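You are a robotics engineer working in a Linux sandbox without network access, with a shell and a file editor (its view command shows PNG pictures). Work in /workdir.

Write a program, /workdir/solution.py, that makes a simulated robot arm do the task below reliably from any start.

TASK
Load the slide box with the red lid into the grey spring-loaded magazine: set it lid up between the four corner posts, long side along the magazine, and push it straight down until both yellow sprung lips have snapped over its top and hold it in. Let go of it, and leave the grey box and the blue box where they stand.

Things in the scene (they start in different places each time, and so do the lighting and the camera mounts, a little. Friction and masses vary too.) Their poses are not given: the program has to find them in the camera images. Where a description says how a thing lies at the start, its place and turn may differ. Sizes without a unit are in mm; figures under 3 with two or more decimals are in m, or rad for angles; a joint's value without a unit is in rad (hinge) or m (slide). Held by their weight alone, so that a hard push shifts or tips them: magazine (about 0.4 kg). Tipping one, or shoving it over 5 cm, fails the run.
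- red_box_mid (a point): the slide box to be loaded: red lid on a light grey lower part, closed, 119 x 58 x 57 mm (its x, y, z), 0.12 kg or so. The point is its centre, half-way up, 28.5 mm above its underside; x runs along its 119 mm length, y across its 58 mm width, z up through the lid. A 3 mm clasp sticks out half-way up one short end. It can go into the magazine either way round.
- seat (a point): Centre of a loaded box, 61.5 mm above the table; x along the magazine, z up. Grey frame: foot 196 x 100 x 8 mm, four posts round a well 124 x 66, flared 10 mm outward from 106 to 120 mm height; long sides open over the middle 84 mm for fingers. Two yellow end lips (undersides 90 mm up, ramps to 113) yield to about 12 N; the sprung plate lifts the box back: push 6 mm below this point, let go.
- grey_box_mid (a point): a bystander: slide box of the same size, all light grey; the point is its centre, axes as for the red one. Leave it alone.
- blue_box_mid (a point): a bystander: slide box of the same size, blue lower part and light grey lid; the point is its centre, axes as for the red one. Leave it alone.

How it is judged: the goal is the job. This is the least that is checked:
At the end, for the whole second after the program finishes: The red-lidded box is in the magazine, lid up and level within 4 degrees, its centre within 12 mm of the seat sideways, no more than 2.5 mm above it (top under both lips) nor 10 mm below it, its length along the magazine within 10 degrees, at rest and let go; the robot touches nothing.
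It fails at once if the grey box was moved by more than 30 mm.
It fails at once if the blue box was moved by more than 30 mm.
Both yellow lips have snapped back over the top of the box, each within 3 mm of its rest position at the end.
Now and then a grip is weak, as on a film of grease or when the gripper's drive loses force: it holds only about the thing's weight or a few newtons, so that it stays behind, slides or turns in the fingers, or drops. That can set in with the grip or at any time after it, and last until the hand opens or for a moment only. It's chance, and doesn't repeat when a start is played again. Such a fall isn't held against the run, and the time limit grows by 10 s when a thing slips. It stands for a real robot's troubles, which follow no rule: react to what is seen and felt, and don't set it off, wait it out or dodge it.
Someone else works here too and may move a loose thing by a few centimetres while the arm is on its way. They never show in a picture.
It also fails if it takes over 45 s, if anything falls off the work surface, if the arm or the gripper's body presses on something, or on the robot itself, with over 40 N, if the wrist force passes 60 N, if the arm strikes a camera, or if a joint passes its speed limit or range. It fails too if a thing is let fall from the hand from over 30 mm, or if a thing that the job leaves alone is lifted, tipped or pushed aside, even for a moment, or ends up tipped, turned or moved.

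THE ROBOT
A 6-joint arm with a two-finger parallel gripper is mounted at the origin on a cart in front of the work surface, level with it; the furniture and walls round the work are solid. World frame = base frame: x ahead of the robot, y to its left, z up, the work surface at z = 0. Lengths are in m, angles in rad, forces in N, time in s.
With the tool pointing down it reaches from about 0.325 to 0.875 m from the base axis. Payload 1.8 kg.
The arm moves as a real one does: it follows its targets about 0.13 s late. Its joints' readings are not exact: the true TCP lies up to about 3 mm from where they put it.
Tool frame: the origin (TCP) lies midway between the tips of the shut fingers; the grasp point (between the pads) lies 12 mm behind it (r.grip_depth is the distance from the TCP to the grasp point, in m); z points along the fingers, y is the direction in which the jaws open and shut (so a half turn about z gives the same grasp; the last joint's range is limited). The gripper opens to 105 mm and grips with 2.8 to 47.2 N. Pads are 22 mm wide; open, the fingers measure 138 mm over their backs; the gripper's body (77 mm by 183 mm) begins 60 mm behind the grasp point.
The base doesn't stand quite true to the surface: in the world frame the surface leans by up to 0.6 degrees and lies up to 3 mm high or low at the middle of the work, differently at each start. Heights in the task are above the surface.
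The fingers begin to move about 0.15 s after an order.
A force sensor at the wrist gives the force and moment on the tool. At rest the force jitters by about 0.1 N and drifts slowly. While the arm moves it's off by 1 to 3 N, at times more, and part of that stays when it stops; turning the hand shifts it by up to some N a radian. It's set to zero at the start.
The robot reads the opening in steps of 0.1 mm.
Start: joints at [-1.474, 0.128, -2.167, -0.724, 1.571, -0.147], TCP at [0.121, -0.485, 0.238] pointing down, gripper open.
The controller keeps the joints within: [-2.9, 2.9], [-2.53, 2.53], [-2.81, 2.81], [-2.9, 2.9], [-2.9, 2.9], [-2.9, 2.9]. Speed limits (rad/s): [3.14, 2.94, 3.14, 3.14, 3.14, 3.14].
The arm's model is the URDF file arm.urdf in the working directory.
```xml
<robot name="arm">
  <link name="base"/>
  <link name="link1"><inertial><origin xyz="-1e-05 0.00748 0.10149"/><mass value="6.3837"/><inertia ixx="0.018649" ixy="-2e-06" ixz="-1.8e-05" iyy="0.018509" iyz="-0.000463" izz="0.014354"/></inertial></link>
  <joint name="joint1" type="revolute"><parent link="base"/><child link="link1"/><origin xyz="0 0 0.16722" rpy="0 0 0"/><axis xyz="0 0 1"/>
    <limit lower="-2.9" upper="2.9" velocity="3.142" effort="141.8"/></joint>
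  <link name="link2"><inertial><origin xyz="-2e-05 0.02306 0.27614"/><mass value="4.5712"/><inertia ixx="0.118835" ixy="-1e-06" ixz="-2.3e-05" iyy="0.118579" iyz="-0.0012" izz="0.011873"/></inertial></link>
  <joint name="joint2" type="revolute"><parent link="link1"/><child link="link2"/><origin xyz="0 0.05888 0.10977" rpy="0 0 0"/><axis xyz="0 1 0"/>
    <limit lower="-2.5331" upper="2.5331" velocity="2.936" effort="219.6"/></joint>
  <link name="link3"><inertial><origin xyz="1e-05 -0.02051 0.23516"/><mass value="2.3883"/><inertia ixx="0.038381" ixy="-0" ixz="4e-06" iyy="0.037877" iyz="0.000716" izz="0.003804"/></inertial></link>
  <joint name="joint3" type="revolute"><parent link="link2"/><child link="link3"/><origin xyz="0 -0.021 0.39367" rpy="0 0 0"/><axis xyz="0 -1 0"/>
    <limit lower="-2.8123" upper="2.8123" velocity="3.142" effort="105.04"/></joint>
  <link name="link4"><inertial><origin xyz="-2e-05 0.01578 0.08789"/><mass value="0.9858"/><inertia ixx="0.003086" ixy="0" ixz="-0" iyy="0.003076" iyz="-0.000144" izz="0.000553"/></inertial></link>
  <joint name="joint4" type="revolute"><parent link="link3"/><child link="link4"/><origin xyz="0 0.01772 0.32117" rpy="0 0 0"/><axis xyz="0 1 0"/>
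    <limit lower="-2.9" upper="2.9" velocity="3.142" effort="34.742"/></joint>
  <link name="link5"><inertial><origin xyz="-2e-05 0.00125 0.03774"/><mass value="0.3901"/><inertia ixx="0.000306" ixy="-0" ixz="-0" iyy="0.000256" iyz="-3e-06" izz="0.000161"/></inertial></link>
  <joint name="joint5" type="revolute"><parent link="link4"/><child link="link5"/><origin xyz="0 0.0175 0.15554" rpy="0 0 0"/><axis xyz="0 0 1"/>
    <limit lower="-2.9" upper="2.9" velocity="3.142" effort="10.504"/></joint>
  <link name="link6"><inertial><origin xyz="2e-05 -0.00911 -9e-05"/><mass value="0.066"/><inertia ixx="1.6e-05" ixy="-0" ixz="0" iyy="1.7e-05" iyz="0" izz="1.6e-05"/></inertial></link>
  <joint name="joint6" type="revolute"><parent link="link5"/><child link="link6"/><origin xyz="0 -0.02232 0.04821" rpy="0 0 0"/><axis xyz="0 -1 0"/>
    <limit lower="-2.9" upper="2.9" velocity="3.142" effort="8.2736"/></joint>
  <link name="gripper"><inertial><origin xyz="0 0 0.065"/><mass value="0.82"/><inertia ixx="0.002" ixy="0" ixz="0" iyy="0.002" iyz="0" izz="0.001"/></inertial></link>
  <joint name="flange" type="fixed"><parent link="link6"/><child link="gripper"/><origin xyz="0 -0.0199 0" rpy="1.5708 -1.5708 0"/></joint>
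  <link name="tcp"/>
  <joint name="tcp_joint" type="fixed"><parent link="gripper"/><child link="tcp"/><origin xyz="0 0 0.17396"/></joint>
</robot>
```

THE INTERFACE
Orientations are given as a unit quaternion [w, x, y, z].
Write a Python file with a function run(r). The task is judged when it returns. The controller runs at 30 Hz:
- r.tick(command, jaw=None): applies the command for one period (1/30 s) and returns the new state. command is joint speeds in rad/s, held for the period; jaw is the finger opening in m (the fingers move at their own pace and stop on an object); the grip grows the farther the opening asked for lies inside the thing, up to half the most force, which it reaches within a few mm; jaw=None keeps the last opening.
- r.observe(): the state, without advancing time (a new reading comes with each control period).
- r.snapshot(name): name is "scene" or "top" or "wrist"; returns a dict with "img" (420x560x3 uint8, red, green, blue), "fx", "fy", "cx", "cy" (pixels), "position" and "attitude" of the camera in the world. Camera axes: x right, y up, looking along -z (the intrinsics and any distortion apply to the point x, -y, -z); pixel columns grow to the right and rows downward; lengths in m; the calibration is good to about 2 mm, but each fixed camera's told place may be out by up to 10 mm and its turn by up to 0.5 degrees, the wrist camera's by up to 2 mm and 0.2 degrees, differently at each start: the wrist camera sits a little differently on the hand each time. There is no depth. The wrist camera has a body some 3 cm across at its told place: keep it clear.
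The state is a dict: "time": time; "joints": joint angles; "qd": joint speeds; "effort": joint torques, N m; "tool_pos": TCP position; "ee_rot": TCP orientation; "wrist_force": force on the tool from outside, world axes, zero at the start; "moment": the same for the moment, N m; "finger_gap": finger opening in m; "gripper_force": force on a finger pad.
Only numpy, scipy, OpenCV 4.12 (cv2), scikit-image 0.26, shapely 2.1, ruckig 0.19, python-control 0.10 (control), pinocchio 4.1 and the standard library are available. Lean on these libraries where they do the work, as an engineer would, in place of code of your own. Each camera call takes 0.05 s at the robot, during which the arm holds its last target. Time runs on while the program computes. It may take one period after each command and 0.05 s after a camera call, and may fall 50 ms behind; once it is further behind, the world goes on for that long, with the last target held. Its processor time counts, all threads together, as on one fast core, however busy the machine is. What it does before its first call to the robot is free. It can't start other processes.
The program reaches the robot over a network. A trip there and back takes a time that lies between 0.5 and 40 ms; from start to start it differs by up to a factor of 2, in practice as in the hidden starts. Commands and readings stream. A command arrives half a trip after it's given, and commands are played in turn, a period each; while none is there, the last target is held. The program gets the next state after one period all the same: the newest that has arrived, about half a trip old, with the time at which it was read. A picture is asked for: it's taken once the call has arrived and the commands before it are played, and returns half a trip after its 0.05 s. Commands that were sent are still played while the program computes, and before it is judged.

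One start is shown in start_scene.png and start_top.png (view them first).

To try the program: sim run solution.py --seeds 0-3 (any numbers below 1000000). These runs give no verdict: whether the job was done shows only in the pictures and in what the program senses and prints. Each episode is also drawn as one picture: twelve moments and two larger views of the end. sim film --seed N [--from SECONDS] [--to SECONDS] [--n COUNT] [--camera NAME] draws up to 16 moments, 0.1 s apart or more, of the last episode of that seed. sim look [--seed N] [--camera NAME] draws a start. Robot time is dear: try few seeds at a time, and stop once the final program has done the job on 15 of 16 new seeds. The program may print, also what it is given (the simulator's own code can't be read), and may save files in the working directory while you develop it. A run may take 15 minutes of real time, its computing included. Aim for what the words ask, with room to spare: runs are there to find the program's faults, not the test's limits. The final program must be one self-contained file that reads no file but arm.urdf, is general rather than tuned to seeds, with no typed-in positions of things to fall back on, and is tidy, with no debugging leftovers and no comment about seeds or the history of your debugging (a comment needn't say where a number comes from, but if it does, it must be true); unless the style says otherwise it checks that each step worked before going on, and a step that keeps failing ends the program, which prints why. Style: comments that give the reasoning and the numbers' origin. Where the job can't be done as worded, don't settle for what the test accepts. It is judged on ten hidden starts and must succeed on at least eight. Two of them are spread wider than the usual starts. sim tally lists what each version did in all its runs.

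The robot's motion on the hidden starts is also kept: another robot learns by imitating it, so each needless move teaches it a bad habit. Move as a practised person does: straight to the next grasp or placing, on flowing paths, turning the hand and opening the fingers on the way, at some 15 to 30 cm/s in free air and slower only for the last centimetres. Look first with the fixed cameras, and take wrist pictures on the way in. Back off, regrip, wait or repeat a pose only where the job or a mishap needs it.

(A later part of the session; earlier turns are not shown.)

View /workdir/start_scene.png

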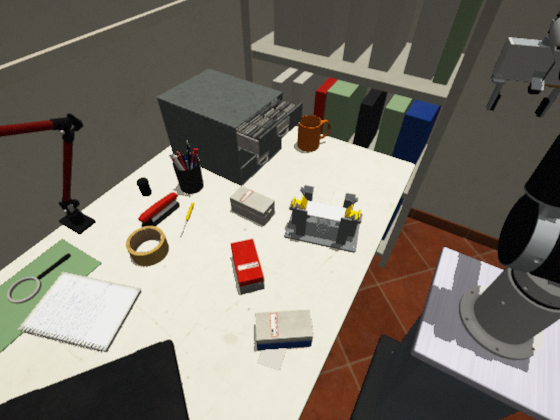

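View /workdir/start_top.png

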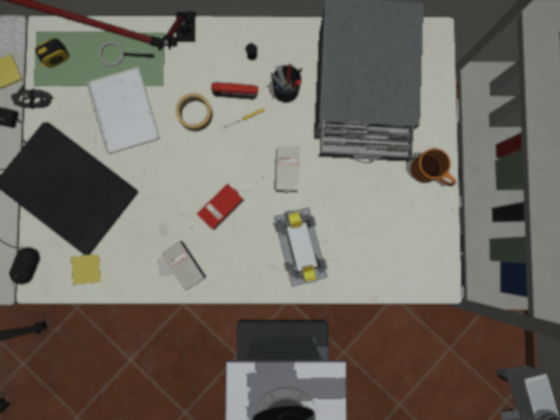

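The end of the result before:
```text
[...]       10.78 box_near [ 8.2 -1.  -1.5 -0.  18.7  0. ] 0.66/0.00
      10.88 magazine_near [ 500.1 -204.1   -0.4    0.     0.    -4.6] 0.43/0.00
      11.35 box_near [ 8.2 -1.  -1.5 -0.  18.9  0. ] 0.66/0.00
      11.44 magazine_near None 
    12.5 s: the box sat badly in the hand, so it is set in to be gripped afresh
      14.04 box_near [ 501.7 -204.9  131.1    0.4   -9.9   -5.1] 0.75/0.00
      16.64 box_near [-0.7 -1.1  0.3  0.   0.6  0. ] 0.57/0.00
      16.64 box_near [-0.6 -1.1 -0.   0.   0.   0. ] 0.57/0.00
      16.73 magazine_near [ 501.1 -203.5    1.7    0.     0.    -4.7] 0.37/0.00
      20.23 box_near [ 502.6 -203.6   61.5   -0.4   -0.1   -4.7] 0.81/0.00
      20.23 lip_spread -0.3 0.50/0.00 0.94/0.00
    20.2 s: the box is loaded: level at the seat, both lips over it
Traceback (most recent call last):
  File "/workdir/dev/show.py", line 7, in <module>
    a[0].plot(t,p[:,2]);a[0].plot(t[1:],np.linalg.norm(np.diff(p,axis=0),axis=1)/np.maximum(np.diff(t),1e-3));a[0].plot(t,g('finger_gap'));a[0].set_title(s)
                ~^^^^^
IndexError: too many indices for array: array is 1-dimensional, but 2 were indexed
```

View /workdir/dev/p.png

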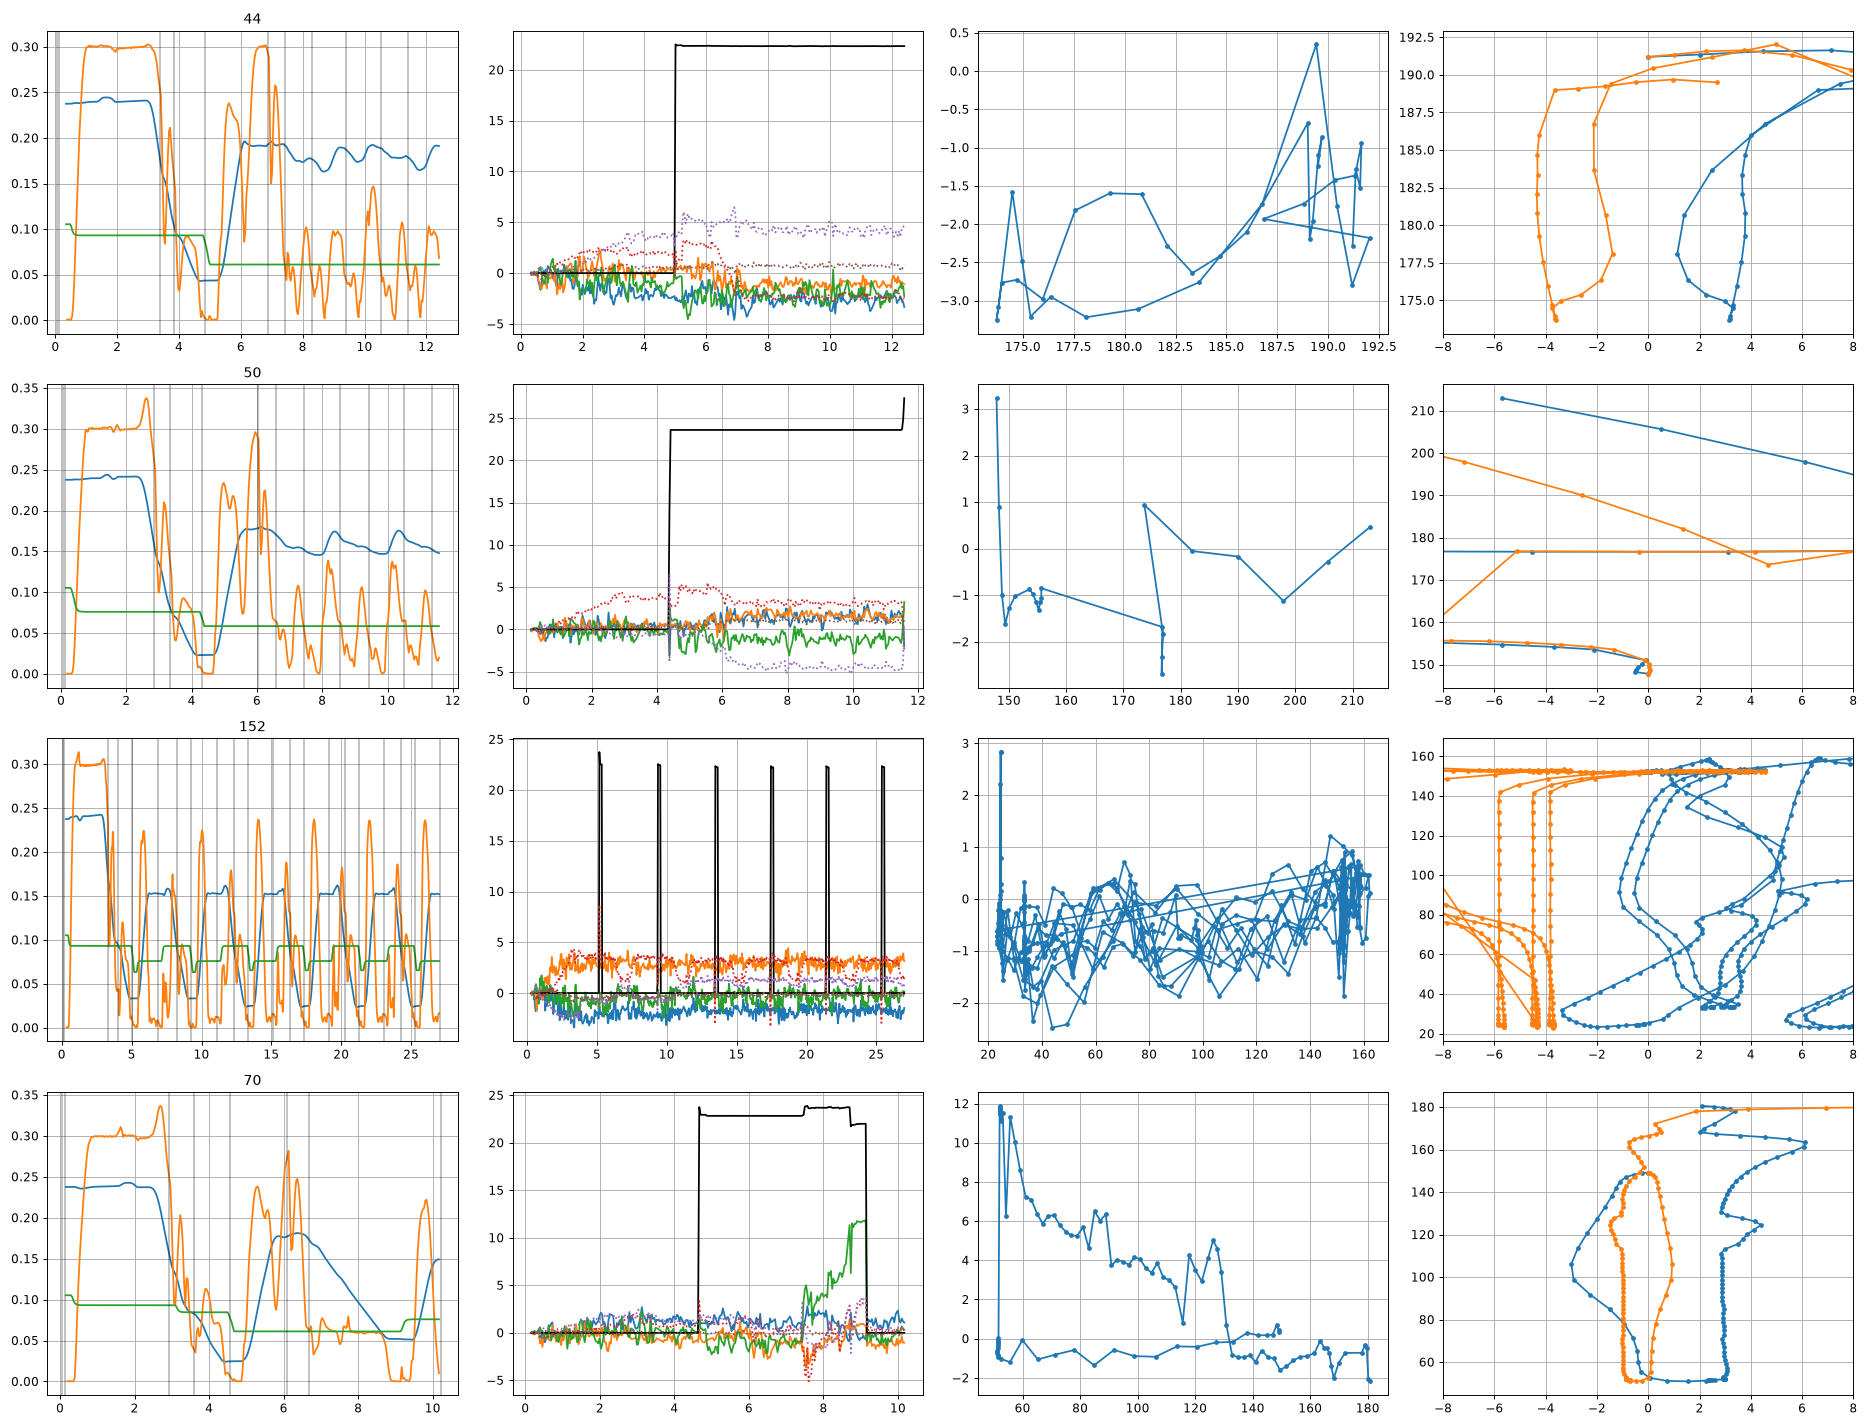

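```bash
cd /workdir && wc -l solution.py && sed -n 1,480p solution.py
```

```bash
cd /workdir && sed -n 480,1000p solution.py
```

```text
1059 solution.py
"""Load the red-lidded slide box into the spring-loaded magazine.

The fixed cameras give rough poses.  Wrist pictures taken on the way in refine them by
fitting the outline of the red lid, or of the yellow lips, to the picture.  The box is
gripped across its width, carried over, pushed home and let go, and a last picture checks
the result.  After a mishap the hand opens, finds the box again and goes on from there.

A pose is [x, y, z, roll, pitch, yaw] in m and rad.  The box's pose is that of its centre,
the magazine's that of the middle of its underside.  The "hand" frame is the tool frame
turned half round about x, so that a hand pointing down has no roll or pitch, like a box.
"""
from collections import namedtuple
from itertools import combinations, product

import cv2
import numpy as np
import pinocchio as pin
from ruckig import InputParameter, Ruckig, Trajectory
from scipy.optimize import least_squares
from scipy.spatial.transform import Rotation
from shapely import MultiPoint, Polygon, union_all

cv2.setNumThreads(1)  # every thread's time counts against the control period

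DT = 1 / 30
X, Y, Z, ROLL, PITCH, YAW = range(6)
UP = np.eye(6)[Z]
WORLD = pin.SE3.Identity()
FLIP = pin.SE3(np.diag([1.0, -1.0, -1.0]), np.zeros(3))

# Sizes from the task description.
BOX_SIZE = np.array([0.119, 0.058, 0.057])
HALF_HEIGHT = BOX_SIZE[Z] / 2
SEAT = 0.0615                      # centre of a loaded box
POST_TOP = 0.120
REACH = (0.325, 0.875)
FRAME = (0.090, 0.046)             # half extents of the magazine's lips and flared posts
FINGER = (0.011, 0.0165)           # half width, and thickness
BODY = np.array([0.0385, 0.0915, 0.072])  # the gripper's body: half extents, height over the TCP

# Heights of the box's centre above the magazine's underside.
PUSHED = SEAT - 0.006              # the overtravel that the task asks for
IN_MOUTH = 0.099 + HALF_HEIGHT     # on the lips' ramps, and below the flare (106 mm)
CARRIED = 0.150 + HALF_HEIGHT      # clears the posts even if it slides to the fingertips

# With the fingertips at the box's centre the pads lie on its upper half, above the centre
# of mass, and the gripper's body stays 7 mm above the posts at the end of the push.
HOVER = 0.060       # the slow approach starts this far above the grip, 31 mm over the lid
LOOK_HEIGHT = 0.155  # TCP height that clears the posts and has both lips in the wrist picture
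OPENING = 0.076     # 9 mm of play a side; any wider and the fingers crowd the bystanders
SQUEEZE = 0.040     # well inside the box, which gives the full grip of 23.6 N
LOST_GAP = 0.052    # fingers closer than this have no box between them

# Speeds, m/s.  The joints stick by some 10 mrad (5 mm at the tool) after reversing and make
# that up only at low speed (measured), which is one more reason for the slow approaches.
TRAVEL, LIFT, APPROACH, PUSH, FEEL = 0.30, 0.22, 0.08, 0.06, 0.02

CABINET_TOP = 0.215  # of the drawer cabinet at the back, triangulated from the fixed cameras
WRIST_ROWS = 335    # the gripper's body fills the wrist picture from about row 340 down
ATTEMPTS = 6
LAST_START = 34.0   # s; a further attempt wouldn't fit into the 45 s allowed


class Mishap(Exception):
    """A step went wrong in a way that another attempt can mend."""


class Failure(Exception):
    """The job can't go on."""


# ---------------------------------------------------------------------------- geometry

def se3(pose):
    return pin.SE3(pin.rpy.rpyToMatrix(*pose[ROLL:]), np.array(pose[:ROLL], float))


def pose_of(frame):
    return np.r_[frame.translation, pin.rpy.matrixToRpy(frame.rotation)]


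def facing(pose, yaw):
    """The same pose of a thing that looks alike from both ends, with the yaw nearest `yaw`."""
    half_turns = round((yaw - pose[YAW]) / np.pi)
    sign = (-1.0) ** half_turns
    return pose * [1, 1, 1, sign, sign, 1] + [0, 0, 0, 0, 0, half_turns * np.pi]


def reachable_ways(pose):
    """The one or two ways round in which the hand can line up with `pose`."""
    # Pointing down, joint 6 is the bearing less the hand's yaw; its limit is 2.9.
    bearing = np.arctan2(pose[Y], pose[X])
    ways = [facing(pose, bearing + side * np.pi / 2) for side in (-1, 1)]
    return [way for way in ways if abs(way[YAW] - bearing) < 2.6]


def tilt(pose):
    return np.hypot(pose[ROLL], pose[PITCH])


def on_side(box):
    return tilt(box) > np.pi / 4


def within_reach(point):
    return REACH[0] < np.hypot(point[X], point[Y]) < REACH[1]


def footprint(pose, half_length, half_width):
    """A rectangle round `pose`, as seen from above."""
    corners = np.array([[1, 1], [-1, 1], [-1, -1], [1, -1]]) * [half_length, half_width]
    return Polygon(corners @ se3(pose).rotation[:Z, :Z].T + pose[:Z])


def prism(section, width):
    """Corners (m) of a convex x-z section (mm) drawn out over `width` (mm) along y."""
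    return 1e-3 * np.array([[x, y, z] for x, z in section for y in (-width / 2, width / 2)])


# The coloured parts as unions of convex prisms, their sizes fitted to wrist pictures.
# The red clasp is modelled at both ends of the lid, so that either way round fits.
LID = [prism([(-57.2, 6.5), (57.2, 6.5), (57.2, 28.5), (-57.2, 28.5)], 57.3),
       prism([(-60.6, 3), (60.6, 3), (60.6, 15.5), (-60.6, 15.5)], 15)]
LIP = [prism([(50.3, 90), (87.3, 90), (87.3, 92), (50.3, 92)], 27.3),                   # slide
       prism([(50.3, 90), (52.3, 90), (64.6, 111.4), (62.6, 112.4), (50.3, 92)], 27.3),  # ramp
       prism([(83.8, 90), (87.3, 90), (87.3, 100), (83.8, 100)], 27.3)]                  # tab
LIP_AT = {end: [part * [end, 1, 1] for part in LIP] for end in (1, -1)}
LIPS = LIP_AT[1] + LIP_AT[-1]
LIP_MIDDLE = np.array([0.069, 0, 0.100])
WHOLE_BOX = [BOX_SIZE / 2 * list(product((-1, 1), repeat=3))]


def effort(grip):
    """Rank of a grip.  One that is off centre, shallow or pitched means gripping again later."""
    regrip = abs(grip[X]) > 0.011 or grip[Z] > 0.011 or grip[PITCH] != 0
    return 10 * regrip + np.abs(grip) @ [100, 150, 100, 0, 4, 0]


# Poses of the hand relative to the box's centre, the plain one first.  The others keep the
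# gripper's body away from something tall: along the box, to one side (the closing fingers
# slide the box over), higher up, or leaning about the jaws' axis.
GRIPS = sorted(np.array(list(product((0, 0.009, -0.009, 0.03, -0.03), (0, 0.007, -0.007, 0.0145, -0.0145),
                                     (0, 0.008, 0.018, 0.022), [0], (0, 0.3, -0.3, 0.55, -0.55), [0]))), key=effort)


def opening_for(grip):
    return OPENING + 2 * abs(grip[Y])  # at most the full 105 mm


def lid_seen_from(eye):
    """The red that shows from `eye` (box frame): from below the lid, only the near walls."""
    if eye[Z] > HALF_HEIGHT:
        return LID
    walls = []
    for axis in (X, Y):
        half = LID[0][:, axis].max()
        if abs(eye[axis]) > half:
            wall = LID[0].copy()
            wall[:, axis] = np.sign(eye[axis]) * half + 0.01 * wall[:, axis]
            walls.append(wall)
    return walls or LID


# ------------------------------------------------------------------------------ vision

# A patch of colour: its sub-pixel edge, and the rectangle round it on a level plane.
Blob = namedtuple("Blob", "edge middle length width yaw")
# support: share of the model's outline that was seen; spill: share of the edge outside it.
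Fit = namedtuple("Fit", "pose support spill")


def contours(mask):
    found = cv2.findContours(np.uint8(mask), cv2.RETR_EXTERNAL, cv2.CHAIN_APPROX_NONE)[0]
    return [np.float32(contour[:, 0]) for contour in found if cv2.contourArea(contour) > 30]


class View:
    """One picture with its camera."""

    def __init__(self, r, name):
        shot = r.snapshot(name)
        self.close_up = name == "wrist"
        self.focal = np.array([shot["fx"], shot["fy"]])
        self.centre = np.array([shot["cx"], shot["cy"]])
        turn = Rotation.from_quat(np.roll(shot["attitude"], -1)).as_matrix()
        self.frame = pin.SE3(turn, np.array(shot["position"])) * FLIP  # y down, z ahead
        self.turn, self.place = self.frame.rotation.copy(), self.frame.translation.copy()
        image = shot["img"][:WRIST_ROWS] if self.close_up else shot["img"]
        # The light's colour varies; the nearly grey pixels (mostly the desk) show it.
        sample = image[::8, ::8].reshape(-1, 3).astype(np.float32)
        grey = sample[(sample.min(1) > 0.7 * sample.max(1)) & (sample.max(1) > 60)]
        cast = np.median(grey / grey.mean(1, keepdims=True), axis=0) if len(grey) else np.ones(3)
        self.rgb = [plane.astype(np.float32) / float(k) for plane, k in zip(cv2.split(image), cast)]

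    def desk_light(self):
        """Brightness of the desk, the largest pale thing in view."""
        return np.percentile(self.rgb[1][::8, ::8], 90)

    def project(self, points):
        local = (points - self.place) @ self.turn
        return self.centre + self.focal * local[:, :2] / np.maximum(local[:, 2:], 0.01)

    def on_plane(self, pixels, z):
        rays = np.c_[(pixels - self.centre) / self.focal, np.ones(len(pixels))] @ self.turn.T
        return self.place + rays * (z - self.place[Z]) / np.minimum(rays[:, 2:], -1e-3)

    def rectangle(self, contour, z):
        """Middle, length, width and yaw of the rectangle round `contour`, if it lies at height z."""
        middle, (a, b), angle = cv2.minAreaRect(np.float32(1e3 * self.on_plane(contour, z)[:, :2]))
        return np.array(middle) / 1e3, max(a, b) / 1e3, min(a, b) / 1e3, np.radians(angle + 90 * (b > a))

    def blobs(self, colour, z):
        """The red or yellow patches, measured as if they lay at height z."""
        # Ratios, so that shadows don't matter.  In glare the lid's green rose to 0.51 of
        # its red and the lips' blue to 0.58 of their green; the limits leave room for more.
        red, green, blue = self.rgb
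        if colour == "red":
            chroma = red - green
            mask = (chroma > 0.3 * red) & (green - blue < 0.3 * chroma)  # not orange or brown
        else:
            chroma = green - blue
            mask = (chroma > 0.27 * green) & (green > 0.72 * red) & (green < 1.12 * red)
        mask = cv2.morphologyEx(np.uint8(mask & (chroma > 14)), cv2.MORPH_OPEN, np.ones((3, 3)))
        if colour == "red":  # bridge the white label, which cuts the lid in two from afar
            mask = cv2.morphologyEx(mask, cv2.MORPH_CLOSE,
                                    cv2.getStructuringElement(cv2.MORPH_ELLIPSE, (11, 11)))
        found = []
        for contour in contours(mask):
            edge = self.sharp_edge(contour, chroma)
            if len(edge) > 15:
                found.append(Blob(edge, *self.rectangle(contour, z)))
        return found

    @staticmethod
    def sharp_edge(contour, chroma):
        """Move each contour point to where the blurred colour is half-way between in and out."""
        along = np.roll(contour, -3, 0) - np.roll(contour, 3, 0)
        normal = along[:, ::-1] * np.float32([-1, 1])
        normal /= np.linalg.norm(normal, axis=1, keepdims=True) + 1e-6
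        steps = np.linspace(-3.5, 3.5, 15, dtype=np.float32)  # px; spans the blur
        at = contour[:, None] + steps[:, None] * normal[:, None]
        profile = cv2.remap(chroma, at[..., 0], at[..., 1], cv2.INTER_LINEAR)
        contrast = profile[:, :1] - profile[:, -1:]
        cover = np.clip((profile - profile[:, -1:]) / np.maximum(contrast, 1), 0, 1)
        shift = steps[0] + np.trapezoid(cover, steps, axis=1)
        in_picture = (contour > 3).all(1) & (contour < np.array(chroma.shape[::-1]) - 4).all(1)
        return (contour + shift[:, None] * normal)[in_picture & (contrast[:, 0] > 12)]

    def hulls(self, parts, frame):
        corners = [self.project(part @ frame.rotation.T + frame.translation) for part in parts]
        return [c[cv2.convexHull(np.float32(c), returnPoints=False)[:, 0]] for c in corners]

    def distance(self, parts, frame, pixels):
        """Distance in px from the outline of `parts`, negative inside."""
        nearest = np.inf
        for hull in self.hulls(parts, frame):
            side = np.concatenate([hull[1:], hull[:1]]) - hull
            normal = side[:, ::-1] * [1, -1] / (np.hypot(*side.T)[:, None] + 1e-9)
            nearest = np.minimum(nearest, (pixels @ normal.T - (hull * normal).sum(1)).max(1))
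        return nearest

    def fit(self, parts, edge, guess, spread, parent=WORLD):
        """The pose in `parent` that lays the outline of `parts` on `edge`.

        `spread` says how far each coordinate may be from `guess`; 0 holds it fixed.
        """
        spread = np.array(spread, float)
        free = spread > 0
        sample = edge[::len(edge) // 120 + 1]  # few enough points to fit within a period

        def pose(x):
            moved = np.array(guess, float)
            moved[free] += x * spread[free]
            return moved

        def residuals(x, scale):
            # Cauchy loss.  Whatever hides a part leaves false edges inside its outline,
            # never outside, so points inside are given up on sooner.
            d = self.distance(parts, parent * se3(pose(x)), sample)
            scale = np.where(d > 0, 3 * scale, scale)
            return np.r_[np.sign(d) * scale * np.sqrt(np.log1p((d / scale) ** 2)), x]

        x = np.zeros(free.sum())
        for scale in (4.0, 0.7):  # px: first pull in from afar, then settle on the true edges
            x = least_squares(residuals, x, args=(scale,), method="lm", x_scale="jac",
                              ftol=3e-3, max_nfev=30).x
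        frame = parent * se3(pose(x))
        d = self.distance(parts, frame, edge)
        outline = union_all([Polygon(hull) for hull in self.hulls(parts, frame)])
        return Fit(pose(x), np.sum(np.abs(d) < 1.5) / outline.length, np.mean(d > 3))


def best_pose(fits, least_support):
    good = [f for f in fits if f.support > least_support and f.spill < 0.1]
    return max(good, key=lambda f: f.support).pose if good else None


def red_blobs(view, z, least_width):
    """Red patches within reach and about as long as the box."""
    return [blob for blob in view.blobs("red", z) if within_reach(blob.middle)
            and least_width < blob.width < 0.1 and 0.07 < blob.length < 0.16]


def upright_fits(view, table):
    """Fits of a box that stands lid up on the table, whose height is `table`."""
    # Only a close-up tells the height.  The width keeps out the red stapler.
    fits = [view.fit(LID, blob.edge, [*blob.middle, table + HALF_HEIGHT, 0, 0, blob.yaw],
                     [0.03, 0.03, 0.004 * view.close_up, 0, 0, 0.3])
            for blob in red_blobs(view, table + BOX_SIZE[Z], 0.045)]
    return [f for f in fits if abs(f.pose[Z] - table - HALF_HEIGHT) < 0.012]


def on_side_fits(view, table):
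    """Fits of a box that lies on a long side, with the lid facing either way."""
    fits = []
    for blob, turn in product(red_blobs(view, table + BOX_SIZE[Y], 0.015), (0, np.pi)):
        guess = np.r_[blob.middle, table + BOX_SIZE[Y] / 2, np.pi / 2, 0, blob.yaw + turn]
        guess[:ROLL] -= LID[0][:, Z].mean() * se3(guess).rotation[:, Z]
        eye = se3(guess).actInv(view.place)
        # Seen edge-on, the lid doesn't show which way it faces.
        if abs(eye[Z] - LID[0][:, Z].mean()) > 0.011 + 0.1 * np.linalg.norm(eye):
            fits.append(view.fit(lid_seen_from(eye), blob.edge, guess, [0.03, 0.03, 0, 0, 0, 0.3]))
    return fits


def askew_fits(view, table):
    """Fits of a box that leans or lies on something, its lid still more or less up."""
    fits = [view.fit(LID, blob.edge, [*blob.middle, z, 0, 0, blob.yaw], [0.05, 0.05, 0.05, 0.3, 0.3, 0.3])
            for z in table + HALF_HEIGHT + np.array([0.02, 0.06, POST_TOP])
            for blob in red_blobs(view, z + HALF_HEIGHT, 0.04)]
    return [f for f in fits if tilt(f.pose) < 0.7 and f.pose[Z] > table + HALF_HEIGHT]


def box_on_table(view, table):
    return best_pose(upright_fits(view, table), 0.5)


def box_anyhow(view, table):
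    """The box, upright or as a fall may leave it, or None."""
    fits = upright_fits(view, table) + on_side_fits(view, table)
    if view.close_up and best_pose(fits, 0.8) is None:
        fits += askew_fits(view, table)
    return best_pose(fits, 0.55)


def box_near(view, guesses, spread, parent=WORLD):
    """The box in a close-up, fitted from each of `guesses` in turn, or None."""
    blobs = view.blobs("red", 0)
    if not blobs:
        return None
    expected = parent * se3(guesses[0])
    edge = max((blob.edge for blob in blobs), key=lambda edge: np.sum(view.distance(LID, expected, edge) < 40))
    parts = lid_seen_from(expected.actInv(view.place))
    fits = []
    for guess in guesses:
        fits.append(view.fit(parts, edge, guess, spread, parent))
        if best_pose(fits, 0.5) is not None:  # about all there is to see of a box in the hand
            break
    return best_pose(fits, 0.3)


def furniture(view):
    """The ground covered by the cabinet and the like, from the top camera.

    It is a mid grey, about half as bright as the desk.  Shadows are as dark, but narrower than
    the 15 cm asked for here; the laptop is as wide, but black (under 0.3), and flat.
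    """
    red, green, _ = view.rgb
    shade = green / view.desk_light()

    def morph(mask, how, size):
        return cv2.morphologyEx(np.uint8(mask), how, np.ones((size, size)))

    black = morph(morph(shade < 0.36, cv2.MORPH_OPEN, 25), cv2.MORPH_DILATE, 31)
    grey = morph((shade < 0.66) & (red < 1.1 * green) & (black == 0), cv2.MORPH_CLOSE, 13)  # fills the drawer
    return union_all([Polygon(view.on_plane(contour, CABINET_TOP)[:, :Z]).buffer(0).simplify(0.002)
                      for contour in contours(morph(grey, cv2.MORPH_OPEN, 61))])


def bare_desk(view, red_box, magazine):
    """Mask of the free desk in the top camera's picture, counting the red box's place as free."""
    red, green, blue = view.rgb
    light = view.desk_light()
    pale = (np.minimum(green, blue) > 0.75 * red) & (red > 0.85 * green)
    bare = np.uint8(pale & (green > 0.5 * light))

    def paint(pose, half_length, half_width, value):
        corners = np.array(footprint(pose, half_length, half_width).exterior.coords)
        pixels = view.project(np.c_[corners, np.full(len(corners), HALF_HEIGHT)])
        cv2.fillConvexPoly(bare, np.int32(pixels.round()), value)

    paint(red_box, *(BOX_SIZE[:Z] / 2 + 0.02), 1)
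    paint(magazine, *(np.array(FRAME) + 0.01), 0)
    # The other boxes' lids are nearly the desk's colour, but each has a red-framed label across
    # it, which blurs into a pink patch of about 57 x 23 mm.  The box ends within 85 mm of it.
    pink = (red - green - np.maximum(green - blue, 0)) / (red + 10)  # beige doesn't count
    pink = cv2.morphologyEx(cv2.GaussianBlur(pink, (0, 0), 1), cv2.MORPH_TOPHAT, np.ones((13, 13)))
    for contour in contours((pink > 0.022) & pale & (green > 0.65 * light)):
        middle, length, width, yaw = view.rectangle(contour, BOX_SIZE[Z])
        if 0.04 < length < 0.07 and 0.016 < width < 0.032:
            paint(np.r_[middle, 0, 0, 0, yaw], BOX_SIZE[Y] / 2, 0.085, 0)
    return cv2.erode(bare, np.ones((11, 11)), borderValue=0)  # 13 mm, for the camera's error


def lip_blobs(view, table):
    """Yellow patches that could be all or part of a lip (37 x 27 mm from above)."""
    return [blob for blob in view.blobs("yellow", table + LIP_MIDDLE[Z])
            if blob.width > 0.012 and blob.length < 0.065]


def magazine_from_afar(view):
    """The magazine, known by two lips the right distance apart, or None."""
    fits = []
    for a, b in combinations(lip_blobs(view, 0), 2):
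        middle, span = (a.middle + b.middle) / 2, a.middle - b.middle
        if within_reach(middle) and abs(np.hypot(*span) - 2 * LIP_MIDDLE[X]) < 0.02:
            guess = [*middle, 0, 0, 0, np.arctan2(span[Y], span[X])]
            fits.append(view.fit(LIPS, np.vstack([a.edge, b.edge]), guess, [0.03, 0.03, 0, 0, 0, 0.3]))
    return best_pose(fits, 0.4)


def lips_near(view, magazine):
    """{end: (blob, its offset from where that lip is expected)} for the lips in view."""
    seen = {}
    for blob in sorted(lip_blobs(view, magazine[Z]), key=lambda blob: len(blob.edge)):
        for end in LIP_AT:
            offset = blob.middle - se3(magazine).act(LIP_MIDDLE * [end, 1, 1])[:2]
            if np.hypot(*offset) < 0.065:  # under half the lips' spacing
                seen[end] = blob, offset
    return seen


def magazine_near(view, magazine, box_frame):
    """The magazine in a close-up, or None.  One lip will do: the box often hides the other."""
    seen = lips_near(view, magazine).values()
    if not seen:
        return None
    edge = np.vstack([blob.edge for blob, _ in seen])
    edge = edge[view.distance(WHOLE_BOX, box_frame, edge) > 4]  # not the box's own rim
    if len(edge) < 40:
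        return None
    _, offset = max(seen, key=lambda item: len(item[0].edge))
    found = view.fit(LIPS, edge, magazine + [*offset, 0, 0, 0, 0], [0.03, 0.03, 0.002, 0, 0, 0.06])
    return best_pose([found], 0.15) if abs(found.pose[Z] - magazine[Z]) < 0.008 else None


def lip_spread(view, magazine):
    """How much farther apart than at rest the lips are; infinite unless both are seen."""
    seen = lips_near(view, magazine)
    if len(seen) < 2:
        return np.inf
    return sum(end * view.fit(LIP_AT[end], blob.edge, np.zeros(6), [0.01, 0.01, 0, 0, 0, 0],
                              se3(magazine)).pose[X] for end, (blob, _) in seen.items())


# ------------------------------------------------------------------------------ motion

class Stroke:
    """A jerk-limited displacement of the hand, straight or bowed to one side."""

    def __init__(self, delta, speed, bow):
        self.delta, self.bow, self.start = delta, bow, 0.0
        length = max(np.hypot(np.linalg.norm(delta[:ROLL]), 2.3 * np.linalg.norm(bow)), 1e-4)
        turn = max(np.linalg.norm(delta[ROLL:]), 1e-4)
        # Progress runs from 0 to 1.  At 0.9 m/s2 the grip bears a tenth more than the weight.
        limits = InputParameter(1)
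        limits.current_position, limits.target_position = [0.0], [1.0]
        limits.max_velocity = [min(speed / length, 1.4 / turn)]
        limits.max_acceleration = [min(0.9 / length, 4 / turn)]
        limits.max_jerk = [min(5 / length, 20 / turn, 1000)]
        self.profile = Trajectory(1)
        Ruckig(1).calculate(limits, self.profile)

    @property
    def end(self):
        return self.start + self.profile.duration

    def offset(self, time):
        s = self.profile.at_time(np.clip(time - self.start, 0, self.profile.duration))[0][0]
        return s * self.delta + 4 * s * (1 - s) * self.bow
```

```text
        return s * self.delta + 4 * s * (1 - s) * self.bow


class Arm:
    """Moves the hand along a sum of strokes.

    Strokes that overlap in time round off the corners of a path, and a correction is just
    one more stroke, so the arm needn't stop for either.
    """

    def __init__(self, r):
        self.model = pin.buildModelFromUrdf("arm.urdf")
        self.data = self.model.createData()
        self.tcp = self.model.getFrameId("tcp")
        self.r = r
        self.state = r.observe()
        self.joints = np.array(self.state["joints"])  # the joint targets sent so far
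        self.origin, self.strokes, self.clock = pose_of(self.hand), [], 0.0
        self.jaw = None

    def tool_at(self, joints):
        pin.framesForwardKinematics(self.model, self.data, joints)
        return self.data.oMf[self.tcp].copy()

    @property
    def hand(self):
        """Where the hand is by the joints' readings."""
        return self.tool_at(self.state["joints"]) * FLIP

    @property
    def target(self):
        """Where the hand is being told to be."""
        return self.origin + sum(stroke.offset(self.clock) for stroke in self.strokes)

    @property
    def goal(self):
        """Where the hand will be once all strokes are over."""
        return self.origin + sum(stroke.delta for stroke in self.strokes)

    @property
    def end(self):
        return max([self.clock] + [stroke.end for stroke in self.strokes])

    @property
    def upthrust(self):
        return self.state["wrist_force"][Z]

    def move(self, delta, speed, start=0.0, end=0.0, bow=np.zeros(6)):
        """Add a stroke that neither starts before `start` nor ends before `end`; return its end."""
        stroke = Stroke(delta, speed, bow)
        stroke.start = max(self.clock, start, end - stroke.profile.duration)
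        self.strokes.append(stroke)
        return stroke.end

    def cross(self, delta, start=0.0, clear=lambda pose: True):
        """A stroke at travel speed, bowed no more than is needed to keep off the base and `clear`."""
        s = np.linspace(0, 1, 21)[:, None]
        line = self.goal + s * delta
        radii = np.hypot(line[:, X], line[:, Y])
        least = min(REACH[0] + 0.045, radii[0], radii[-1]) - 0.002
        left = np.r_[-delta[Y], delta[X], 0, 0, 0, 0] / (np.hypot(delta[X], delta[Y]) + 1e-9)
        bows = [size * left for size in sorted(np.linspace(-0.2, 0.2, 41), key=abs)]
        paths = [(bow, line + 4 * s * (1 - s) * bow) for bow in bows]
        paths = [(bow, path) for bow, path in paths if np.hypot(path[:, X], path[:, Y]).min() > least]
        for bow, path in paths:
            if all(clear(pose) for pose in path):
                return self.move(delta, TRAVEL, start, bow=bow)
        raise Failure("there is no free way past the furniture")

    def step(self, rate=1.0):
        self.clock += rate * DT
        wanted = se3(self.target) * FLIP
        joints = self.joints.copy()
        for _ in range(3):  # Newton steps; the last period's solution is close
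            tool = self.tool_at(joints)
            error = np.r_[wanted.translation - tool.translation, pin.log3(wanted.rotation @ tool.rotation.T)]
            joints += np.linalg.solve(pin.computeFrameJacobian(
                self.model, self.data, joints, self.tcp, pin.LOCAL_WORLD_ALIGNED), error)
        speeds = (joints - self.joints) / DT
        speeds /= max(1, np.max(np.abs(speeds) / (0.75 * self.model.velocityLimit)))
        self.joints += speeds * DT
        if np.any(np.abs(self.joints) > self.model.upperPositionLimit - 0.02):
            raise Failure("the way leads out of the joints' range")
        self.state = self.r.tick(speeds, self.jaw)

    def play(self, until, watch=lambda: None):
        while self.clock < until:
            self.step()
            watch()

    def wait_for(self, condition, timeout):
        until = self.clock + timeout
        while not condition() and self.clock < until:
            self.step()
        return condition()

    def halt(self):
        """Brake along the path and drop the rest of it."""
        for rate in (0.8, 0.6, 0.4, 0.25, 0.1):
            self.step(rate)
        self.origin, self.strokes = self.target, []

    def recoil(self, retreat=0.003):
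        """After a bump: take back at once the lead that the target has over the hand."""
        self.origin, self.strokes = self.target, []
        self.origin[Z] = self.hand.translation[Z] + retreat
        self.step()


# --------------------------------------------------------------------------------- job

LEVEL_PART = np.array([1, 1, 0, 0, 0, 1])  # of a displacement: x, y and yaw
TILT_PART = np.array([0, 0, 0, 1, 1, 0])


def small(change, distance, angle):
    return np.linalg.norm(change[:ROLL]) < distance and np.linalg.norm(change[ROLL:]) < angle


class Job:
    def __init__(self, r):
        self.r = r
        self.arm = Arm(r)
        # Camera-to-hand transform, taken at rest: it gives the hand's pose in any later picture.
        self.mount = View(r, "wrist").frame.actInv(self.arm.hand)
        self.table = 0.0            # height of the surface as the wrist camera sees it
        self.box = self.magazine = None
        self.held = None            # the box's pose in the hand frame
        self.magazine_seen = False  # by the wrist camera, with the box in the hand
        self.in_magazine = False    # the box stands between the posts
        self.fallen = False         # the box lies where it fell, perhaps against a neighbour
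        self.chosen = GRIPS[0]      # the grip being made
        self.blocked = []           # places along the box where a finger has met something
        self.top = View(r, "top")   # the table before the arm is in the way
        self.furniture = furniture(self.top)
        self.bare = None            # mask of the free desk in that picture
        self.top_magazine = None    # the magazine as the top camera last saw it

    def run(self):
        self.survey()
        for _ in range(ATTEMPTS):
            try:
                self.approach()
                self.grip()
                if on_side(self.box):
                    self.turn_upright()
                else:
                    self.load()
            except Mishap as mishap:
                self.report(mishap)
            self.let_go()
            if self.inspect():
                self.report("the box is loaded: level at the seat, both lips over it")
                return
            if self.arm.state["time"] > LAST_START:
                raise Failure("the box isn't loaded and no time is left for another attempt")
        raise Failure(f"the box isn't loaded after {ATTEMPTS} attempts")

    def report(self, news):
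        print(f"{self.arm.state['time']:.1f} s: {news}")

    def survey(self):
        """Rough poses (to 15 mm or so) from the top camera, or else from the scene camera."""
        self.box = box_on_table(self.top, self.table)
        self.magazine = self.top_magazine = magazine_from_afar(self.top)
        if self.box is None or self.magazine is None:
            scene = View(self.r, "scene")
            if self.box is None:
                self.box = box_on_table(scene, self.table)
            if self.magazine is None:
                self.magazine = magazine_from_afar(scene)
        if self.box is None or self.magazine is None:
            raise Failure(f"neither fixed camera shows the {'red box' if self.box is None else 'magazine'}")
        self.bare = bare_desk(self.top, self.box, self.magazine)

    def grip_pose(self, above=0.0, grip=None):
        """The hand's pose for the chosen grip, or that far above it."""
        grip = self.chosen if grip is None else grip
        square = self.box * [1, 1, 1, 0, 0, 1] if on_side(self.box) else self.box
        return facing(pose_of(se3(square) * se3(grip + above * UP)), self.box[YAW])

    def clearance(self, grip):
        """How far fingers, body and camera stay from the furniture and the magazine in that grip."""
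        fingers = np.array(list(product((-1, 1), (-1, 1), [0]))) * [FINGER[0], opening_for(grip) / 2 + FINGER[1], 0]
        body = np.array(list(product((-1, 1), np.linspace(-1, 1, 11), (1, 2)))) * BODY
        camera = self.mount.inverse().translation + 0.015 * np.array(list(product((-1, 1), repeat=3)))
        hand = se3(self.grip_pose(grip=grip))
        points = np.vstack([fingers, body, camera]) @ hand.rotation.T + hand.translation
        # The starts leave room for the plain opening; a finger farther out may meet a bystander.
        if grip[Y] and not self.over_bare_desk(points[:len(fingers)][fingers[:, Y] * grip[Y] > 0]):
            return 0.0
        gaps = [np.inf]
        for ground, top in ((self.furniture, CABINET_TOP + 0.005), (footprint(self.magazine, *FRAME), POST_TOP + 0.002)):
            low = points[points[:, Z] < self.table + top, :Z]
            if len(low) and not ground.is_empty:
                gaps.append(MultiPoint(low).convex_hull.distance(ground))
        return min(gaps)

    def over_bare_desk(self, points):
        columns, rows = np.int32(self.top.project(points * [1, 1, 0])).T
        height, width = self.bare.shape
        return self.bare[rows.clip(0, height - 1), columns.clip(0, width - 1)].all()

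    def choose_grip(self):
        """The plainest grip with room to spare or, failing that, the one with the most room."""
        grips = [grip for grip in GRIPS if all(abs(grip[X] - along) > 0.025 for along in self.blocked)]
        if on_side(self.box):  # pinched high, so that the lower finger stays off the table as it turns
            grips = [grip for grip in grips if grip[Z] > 0.015 and tilt(grip) == 0]
        best, room = None, 0.003
        for grip in grips:
            clearance = self.clearance(grip)
            if clearance > room:
                best, room = grip, clearance
            if room > 0.016:  # the top camera places things to about 12 mm
                break
        if best is None:
            raise Failure("there is no room for the hand at the box")
        self.chosen, self.arm.jaw = best, opening_for(best)

    def hand_pose(self, height):
        """The hand's pose that holds the box level and centred `height` above the magazine's foot."""
        pose = pose_of(se3(self.magazine + height * UP) * se3(self.held).inverse())
        return facing(pose, self.magazine[YAW])

    def approach(self):
        """Bring the open fingers down on either side of the box."""
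        arm = self.arm
        yaw = arm.goal[YAW]
        # Of the ways round to take and to load the box, the pair with the least turning.
        self.box, self.magazine = min(
            product(reachable_ways(self.box), reachable_ways(self.magazine)),
            key=lambda way: abs(way[0][YAW] - yaw) + abs(way[1][YAW] - way[0][YAW]))
        if self.in_magazine:  # just seen from close by, and the open fingers are already over it
            self.chosen = GRIPS[0]
            lined_up = arm.move((self.grip_pose() - arm.goal) * (1 - UP), APPROACH)
            arm.move(self.grip_pose() - arm.goal, APPROACH, start=lined_up - 0.2)
        else:
            self.choose_grip()
            self.fly_to_box()
        if not self.lower_fingers():
            if self.fallen and not self.in_magazine:
                self.blocked.append(self.chosen[X])
            raise Mishap("a finger came down on something")

    def lower_fingers(self, retreat=0.003):
        """Play out a planned descent; False if it had to stop at a touch."""
        arm = self.arm
        unloaded = arm.upthrust
        while arm.clock < arm.end:
            arm.step()
            if arm.upthrust - unloaded > 7:  # N; the sensor errs by up to 3 N in motion
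                arm.recoil(retreat)
                return False
        return True

    def fly_to_box(self):
        """Go over the box, steering by wrist pictures, and start the fingers on their way down."""
        arm = self.arm
        way = self.grip_pose(HOVER) - arm.goal
        arrival = arm.cross(way * (1 - UP))
        above = arm.move(way * UP, LIFT, end=arrival + 0.35)
        # One picture on the way down, about 13 cm over the lid, to bend the path by ...
        if np.hypot(*way[:Z]) > 0.1:
            arm.play(above - 0.45)
            if self.sight_box():
                above = max(above, arm.move(self.grip_pose(HOVER) - arm.goal, LIFT))
        self.plan_descent(above - 0.3)
        # ... and one at the last moment that allows a stop.
        arm.play(above - 0.05)
        for _ in range(3):
            if not self.sight_box():
                break
            change = self.grip_pose() - arm.goal
            if small(change, 0.006, 0.06):  # within the fingers' play
                arm.move(change, LIFT)
                return
            # It has been moved: stop short of the lid, shift over and look once more.
            arm.halt()
            arm.play(arm.move((self.grip_pose() - arm.goal) * (1 - UP), LIFT))
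            self.plan_descent(arm.clock)
        arm.halt()
        raise Mishap("the box isn't under the hand")

    def plan_descent(self, start):
        way = self.grip_pose() - self.arm.goal
        legs = [(1.0, APPROACH)]
        if self.fallen:
            # There may be no room beside the box, so the fingertips feel their way past the
            # level of the neighbours' lids.
            edges = self.table + BOX_SIZE[Z] + np.array([0.007, -0.006])
            first, second = np.clip((edges - self.arm.goal[Z]) / min(way[Z], -1e-3), 0, 1)
            legs = [(first, APPROACH), (second - first, FEEL), (1 - second, APPROACH)]
        for share, speed in legs:
            start = self.arm.move(share * way, speed, start) - 0.1

    def sight_box(self):
        """Update the box's pose from a wrist picture; False if it isn't seen near where it was."""
        view = View(self.r, "wrist")
        if on_side(self.box):
            box = box_near(view, [self.box], [0.02, 0.02, 0, 0, 0, 0.1])
        elif tilt(self.box) > 0:  # it leans on something
            box = box_near(view, [self.box], [0.02, 0.02, 0.02, 0.1, 0.1, 0.1])
        else:
            box = box_on_table(view, self.table)
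        if box is None or np.hypot(*(box - self.box)[:Z]) > 0.1:
            return False
        box = facing(box, self.box[YAW])
        moved, self.box = not small(box - self.box, 0.016, 0.1), box  # beyond the top camera's error
        if not self.fallen:
            self.table = box[Z] - HALF_HEIGHT
        if moved:
            self.choose_grip()
        return True

    def grip(self):
        arm = self.arm
        arm.jaw = SQUEEZE
        arm.play(arm.clock + 0.15)  # the arm settles before the fingers start
        if not self.in_magazine:
            self.recheck_magazine()
        # A full grip reads 23.6 N; the fingers get there within 0.4 s of the order.
        firm = arm.wait_for(lambda: arm.state["gripper_force"] > 15, 0.6)
        if abs(arm.state["finger_gap"] - BOX_SIZE[Y]) > 0.004:
            raise Mishap("the fingers didn't close on the box's width")
        if not firm:
            raise Mishap("the grip is weak")
        self.held = pose_of(arm.hand.actInv(se3(self.box)))
        self.held[Y] = 0  # the fingers have centred it
        self.blocked = []

    def recheck_magazine(self):
        """While the fingers close, see from the top whether anyone has moved the magazine."""
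        self.magazine[Z] = self.table
        now = magazine_from_afar(View(self.r, "top"))
        if now is not None and self.top_magazine is not None:
            # The difference between two pictures is free of the camera's mounting error.
            if not small(facing(now, self.top_magazine[YAW]) - self.top_magazine, 0.004, 0.04):
                self.magazine = facing(now, self.magazine[YAW]) + self.table * UP
                self.top_magazine = now

    def watch_grip(self):
        if self.arm.state["finger_gap"] < LOST_GAP:
            self.arm.halt()
            raise Mishap("the box slipped out of the fingers")

    def load(self):
        """Take the gripped box into the magazine, as far as the hold on it allows."""
        arm = self.arm
        # A box that stands in the magazine goes straight down, unless it has caught on a
        # flare and leans: that one would jam, so it is lifted clear and levelled first.
        if self.in_magazine and (tilt(self.box) < 0.1 or self.box[Z] - self.magazine[Z] < 0.1):
            arm.move(self.push_pose() - arm.goal, PUSH)
            if self.push(unloaded=0.0):
                return
        self.magazine_seen = False
        for _ in range(5):
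            if not self.fly_to_magazine():
                arm.halt()
            elif not self.magazine_seen:
                arm.halt()
                self.peek()
            elif self.push(unloaded=arm.upthrust):
                return
            else:
                self.magazine_seen = False
        raise Failure("can't get the box between the posts")

    def fly_to_magazine(self):
        """Start for the magazine and steer by wrist pictures; False if it's too far off to go on down."""
        arm = self.arm
        way = self.hand_pose(CARRIED) - arm.goal
        lifted = arm.move(way * UP, LIFT)
        # The box travels lower than the cabinet's top, so it must go round the corner.
        ground = self.box_ground
        room = min(0.02, *(ground(end).distance(self.furniture) - 0.005 for end in (arm.goal, arm.goal + way)))
        # 0.7 s before the lift ends the box is about to clear its neighbours; 0.3 s before, it
        # clears the posts, and the gripper's body the cabinet.
        hemmed_in = ground(arm.goal).distance(self.furniture | footprint(self.magazine, *FRAME)) < 0.1
        arrival = max(lifted, arm.cross(way * (1 - UP), lifted - (0.3 if hemmed_in else 0.7),
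                                        lambda hand: not ground(hand).distance(self.furniture) < room))
        arm.move(self.push_pose() - arm.goal, PUSH, start=arrival - 0.2)
        if np.hypot(*way[:Z]) > 0.1:
            arm.play(arrival - 0.5, self.watch_grip)
            if not self.steer_to_magazine(0.025, 0.08):
                return False
        arm.play(arrival, self.watch_grip)
        return self.steer_to_magazine(0.014, 0.06)  # what can be made up before the flares

    def steer_to_magazine(self, distance, angle):
        """Look, and bend the path; False if that would take more than the given change."""
        self.sight_magazine()
        change = self.push_pose() - self.arm.goal
        if not small(change, distance, angle):
            return False
        self.arm.move(change, LIFT)
        return True

    def sight_magazine(self):
        # Box and lip are measured in one picture, so the camera's mounting error cancels.
        view = View(self.r, "wrist")
        self.measure_hold(view)
        self.arm.step()  # keep the commands flowing between the two fits
        magazine = magazine_near(view, self.magazine, view.frame * self.mount * se3(self.held))
        if magazine is not None:
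            self.magazine, self.magazine_seen = magazine, True

    def peek(self):
        """The box has hidden both lips all the way in: look from beside the magazine."""
        arm = self.arm
        aside = np.r_[0.085 * se3(self.magazine).rotation[:, Y], 0, 0, 0]
        pose = max((self.hand_pose(CARRIED) + side * aside for side in (1, -1)),
                   key=lambda hand: self.box_ground(hand).distance(self.furniture))
        arm.play(arm.move(pose - arm.goal, LIFT), self.watch_grip)
        self.sight_magazine()
        if not self.magazine_seen:
            raise Failure("the magazine isn't where it was")

    def box_ground(self, hand):
        """The ground under the held box with the hand at that pose."""
        return footprint(pose_of(se3(hand) * se3(self.held)), *BOX_SIZE[:Z] / 2)

    def measure_hold(self, view):
        """Update the box's pose in the hand.  Between the pads it can slide and pitch, no more."""
        hand = view.frame * self.mount
        guesses = [self.held + [0, 0, z, 0, pitch, 0] for z, pitch in ((0, 0), (0.02, 0), (-0.01, 0.3), (-0.01, -0.3))]
        held = box_near(view, guesses, [0.02, 0.003, 0.02, 0, 0.3, 0], hand)
        if held is not None and abs(held[PITCH]) < 0.06:  # a level box reads up to 0.04
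            held = box_near(view, [held * [1, 1, 1, 1, 0, 1]], [0.02, 0.003, 0.02, 0, 0, 0], hand)
        if held is not None:  # else the finger gap tells soon enough whether it is gone
            self.held = held

    def hold_fits(self):
        """Whether the box can be pushed home as it lies in the hand."""
        seated = se3([0, 0, PUSHED, 0, 0, 0]) * se3(self.held).inverse()
        body = min(seated.act(BODY * [side, 0, 1])[Z] for side in (1, -1))
        # Off centre or held by the fingertips, it would turn under the push.
        return body > POST_TOP + 0.002 and abs(self.held[X]) < 0.012 and self.held[Z] > -0.012

    def push_pose(self):
        """Push home if the hold allows; else stand the box in the mouth, to be gripped afresh."""
        return self.hand_pose(PUSHED if self.hold_fits() else IN_MOUTH)

    def push(self, unloaded):
        """Follow the box down, feeling for a jam or a sliding grip; False if it must go in anew."""
        arm = self.arm
        bottom, forces = arm.end, [0.0]

        def descend(until):
            while arm.clock < until and forces[-1] < 25:  # N; a clean push peaks at 12
                arm.step()
                self.watch_grip()
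                forces.append(arm.upthrust - unloaded)
            return forces[-1] < 25

        # Lips and plate resist with some 5 N at 0.65 s from the bottom and 7 N at 0.35 s.  Much
        # less suggests that the fingers are sliding down the box, and a picture settles it.
        for early, least in ((0.65, 3.3), (0.35, 4.5)):
            if descend(bottom - early) and np.mean(forces[-6:]) < least and self.hold_fits():
                before = self.held[Z]
                self.measure_hold(View(self.r, "wrist"))
                if self.held[Z] - before > 0.006:
                    arm.halt()
                    raise Mishap("the box slid in the fingers during the push")
        if descend(bottom + 0.25):  # the arm's lag, and time for the lips to snap
            if not self.hold_fits():
                self.report("the box sat badly in the hand, so it is set in to be gripped afresh")
            return True
        arm.recoil()
        self.report("the box met something hard")
        # Near the seat a lip may have snapped over it, and pulling would lift the magazine.
        return arm.target[Z] < self.hand_pose(SEAT)[Z] + 0.012

    def turn_upright(self):
        """Roll a box gripped on its side past its point of balance, and let it settle lid up.

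        The hand holds it by lid and underside, so it can't make the whole quarter turn: its
        body would meet the table.
        """
        arm = self.arm
        self.report("the box lies on its side; turning it upright")
        release = self.turning_site()
        lifted = arm.move((self.table + CARRIED - arm.goal[Z]) * UP, LIFT)
        way = release - arm.goal
        arrival = arm.cross(way * LEVEL_PART, start=lifted - 0.3)
        turned = arm.move(way * TILT_PART, LIFT, start=lifted - 0.3, end=arrival)
        above = arm.move((way[Z] + 0.02) * UP, LIFT, start=turned - 0.2)
        arm.move(-0.02 * UP, FEEL, start=above - 0.2)
        arm.play(above, self.watch_grip)
        self.lower_fingers(retreat=0.0)  # until the box's edge touches the table
        self.open_fingers()
        # The box now leans on the lower finger, which is drawn out from under it.
        arm.play(arm.move(np.r_[0.05 * se3(release).rotation[:, Z], 0, 0, 0], APPROACH))
        self.box = release * LEVEL_PART  # about where to look for it

    def turning_site(self):
        """The hand's pose for letting go of the rolled box, at the nearest place with room for it."""
        # It balances at 0.79 rad; at 0.98 the gripper's body is still 10 mm off the table.  The
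        # aim is a little low: let go with its edge in the air, the box swings back on its side.
        roll = np.sign(self.box[ROLL]) * (np.pi / 2 - 0.98)
        height = self.table - 0.003 + BOX_SIZE[1:] / 2 @ np.abs([np.sin(roll), np.cos(roll)])
        rolled = np.r_[self.box[:Z], height, roll, 0, self.box[YAW]]
        release = facing(pose_of(se3(rolled) * se3(self.held).inverse()), self.arm.goal[YAW])
        # The box and the leaning hand need a strip of desk 130 mm wide, out to under the wrist.
        strip = np.array(list(product(np.linspace(-0.065, 0.065, 7), np.linspace(-0.05, 0.19, 13))))
        strip[:, Y] *= -np.sign(release[ROLL])
        steps = np.linspace(-0.24, 0.24, 17)
        changes = np.array(list(product(steps, steps, [0], [0], [0], np.linspace(-2.8, 2.8, 15))))
        for change in sorted(changes, key=lambda c: np.hypot(c[X], c[Y]) + 0.08 * abs(c[YAW])):
            site = release + change
            points = strip @ pin.rpy.rpyToMatrix(0, 0, site[YAW])[:, :Z].T + [*site[:Z], 0]
            radii = np.hypot(points[:, X], points[:, Y])
            if radii.min() < 0.36 or radii.max() > 0.8 or abs(site[YAW] - np.arctan2(site[Y], site[X])) > 2.2:
                continue
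            if self.over_bare_desk(points):
                return site
        raise Failure("there is no room to turn the box upright")

    def open_fingers(self):
        self.arm.jaw = OPENING
        if not self.arm.wait_for(lambda: self.arm.state["finger_gap"] > BOX_SIZE[Y] + 0.005, 1.0):
            raise Failure("the fingers don't open")
```

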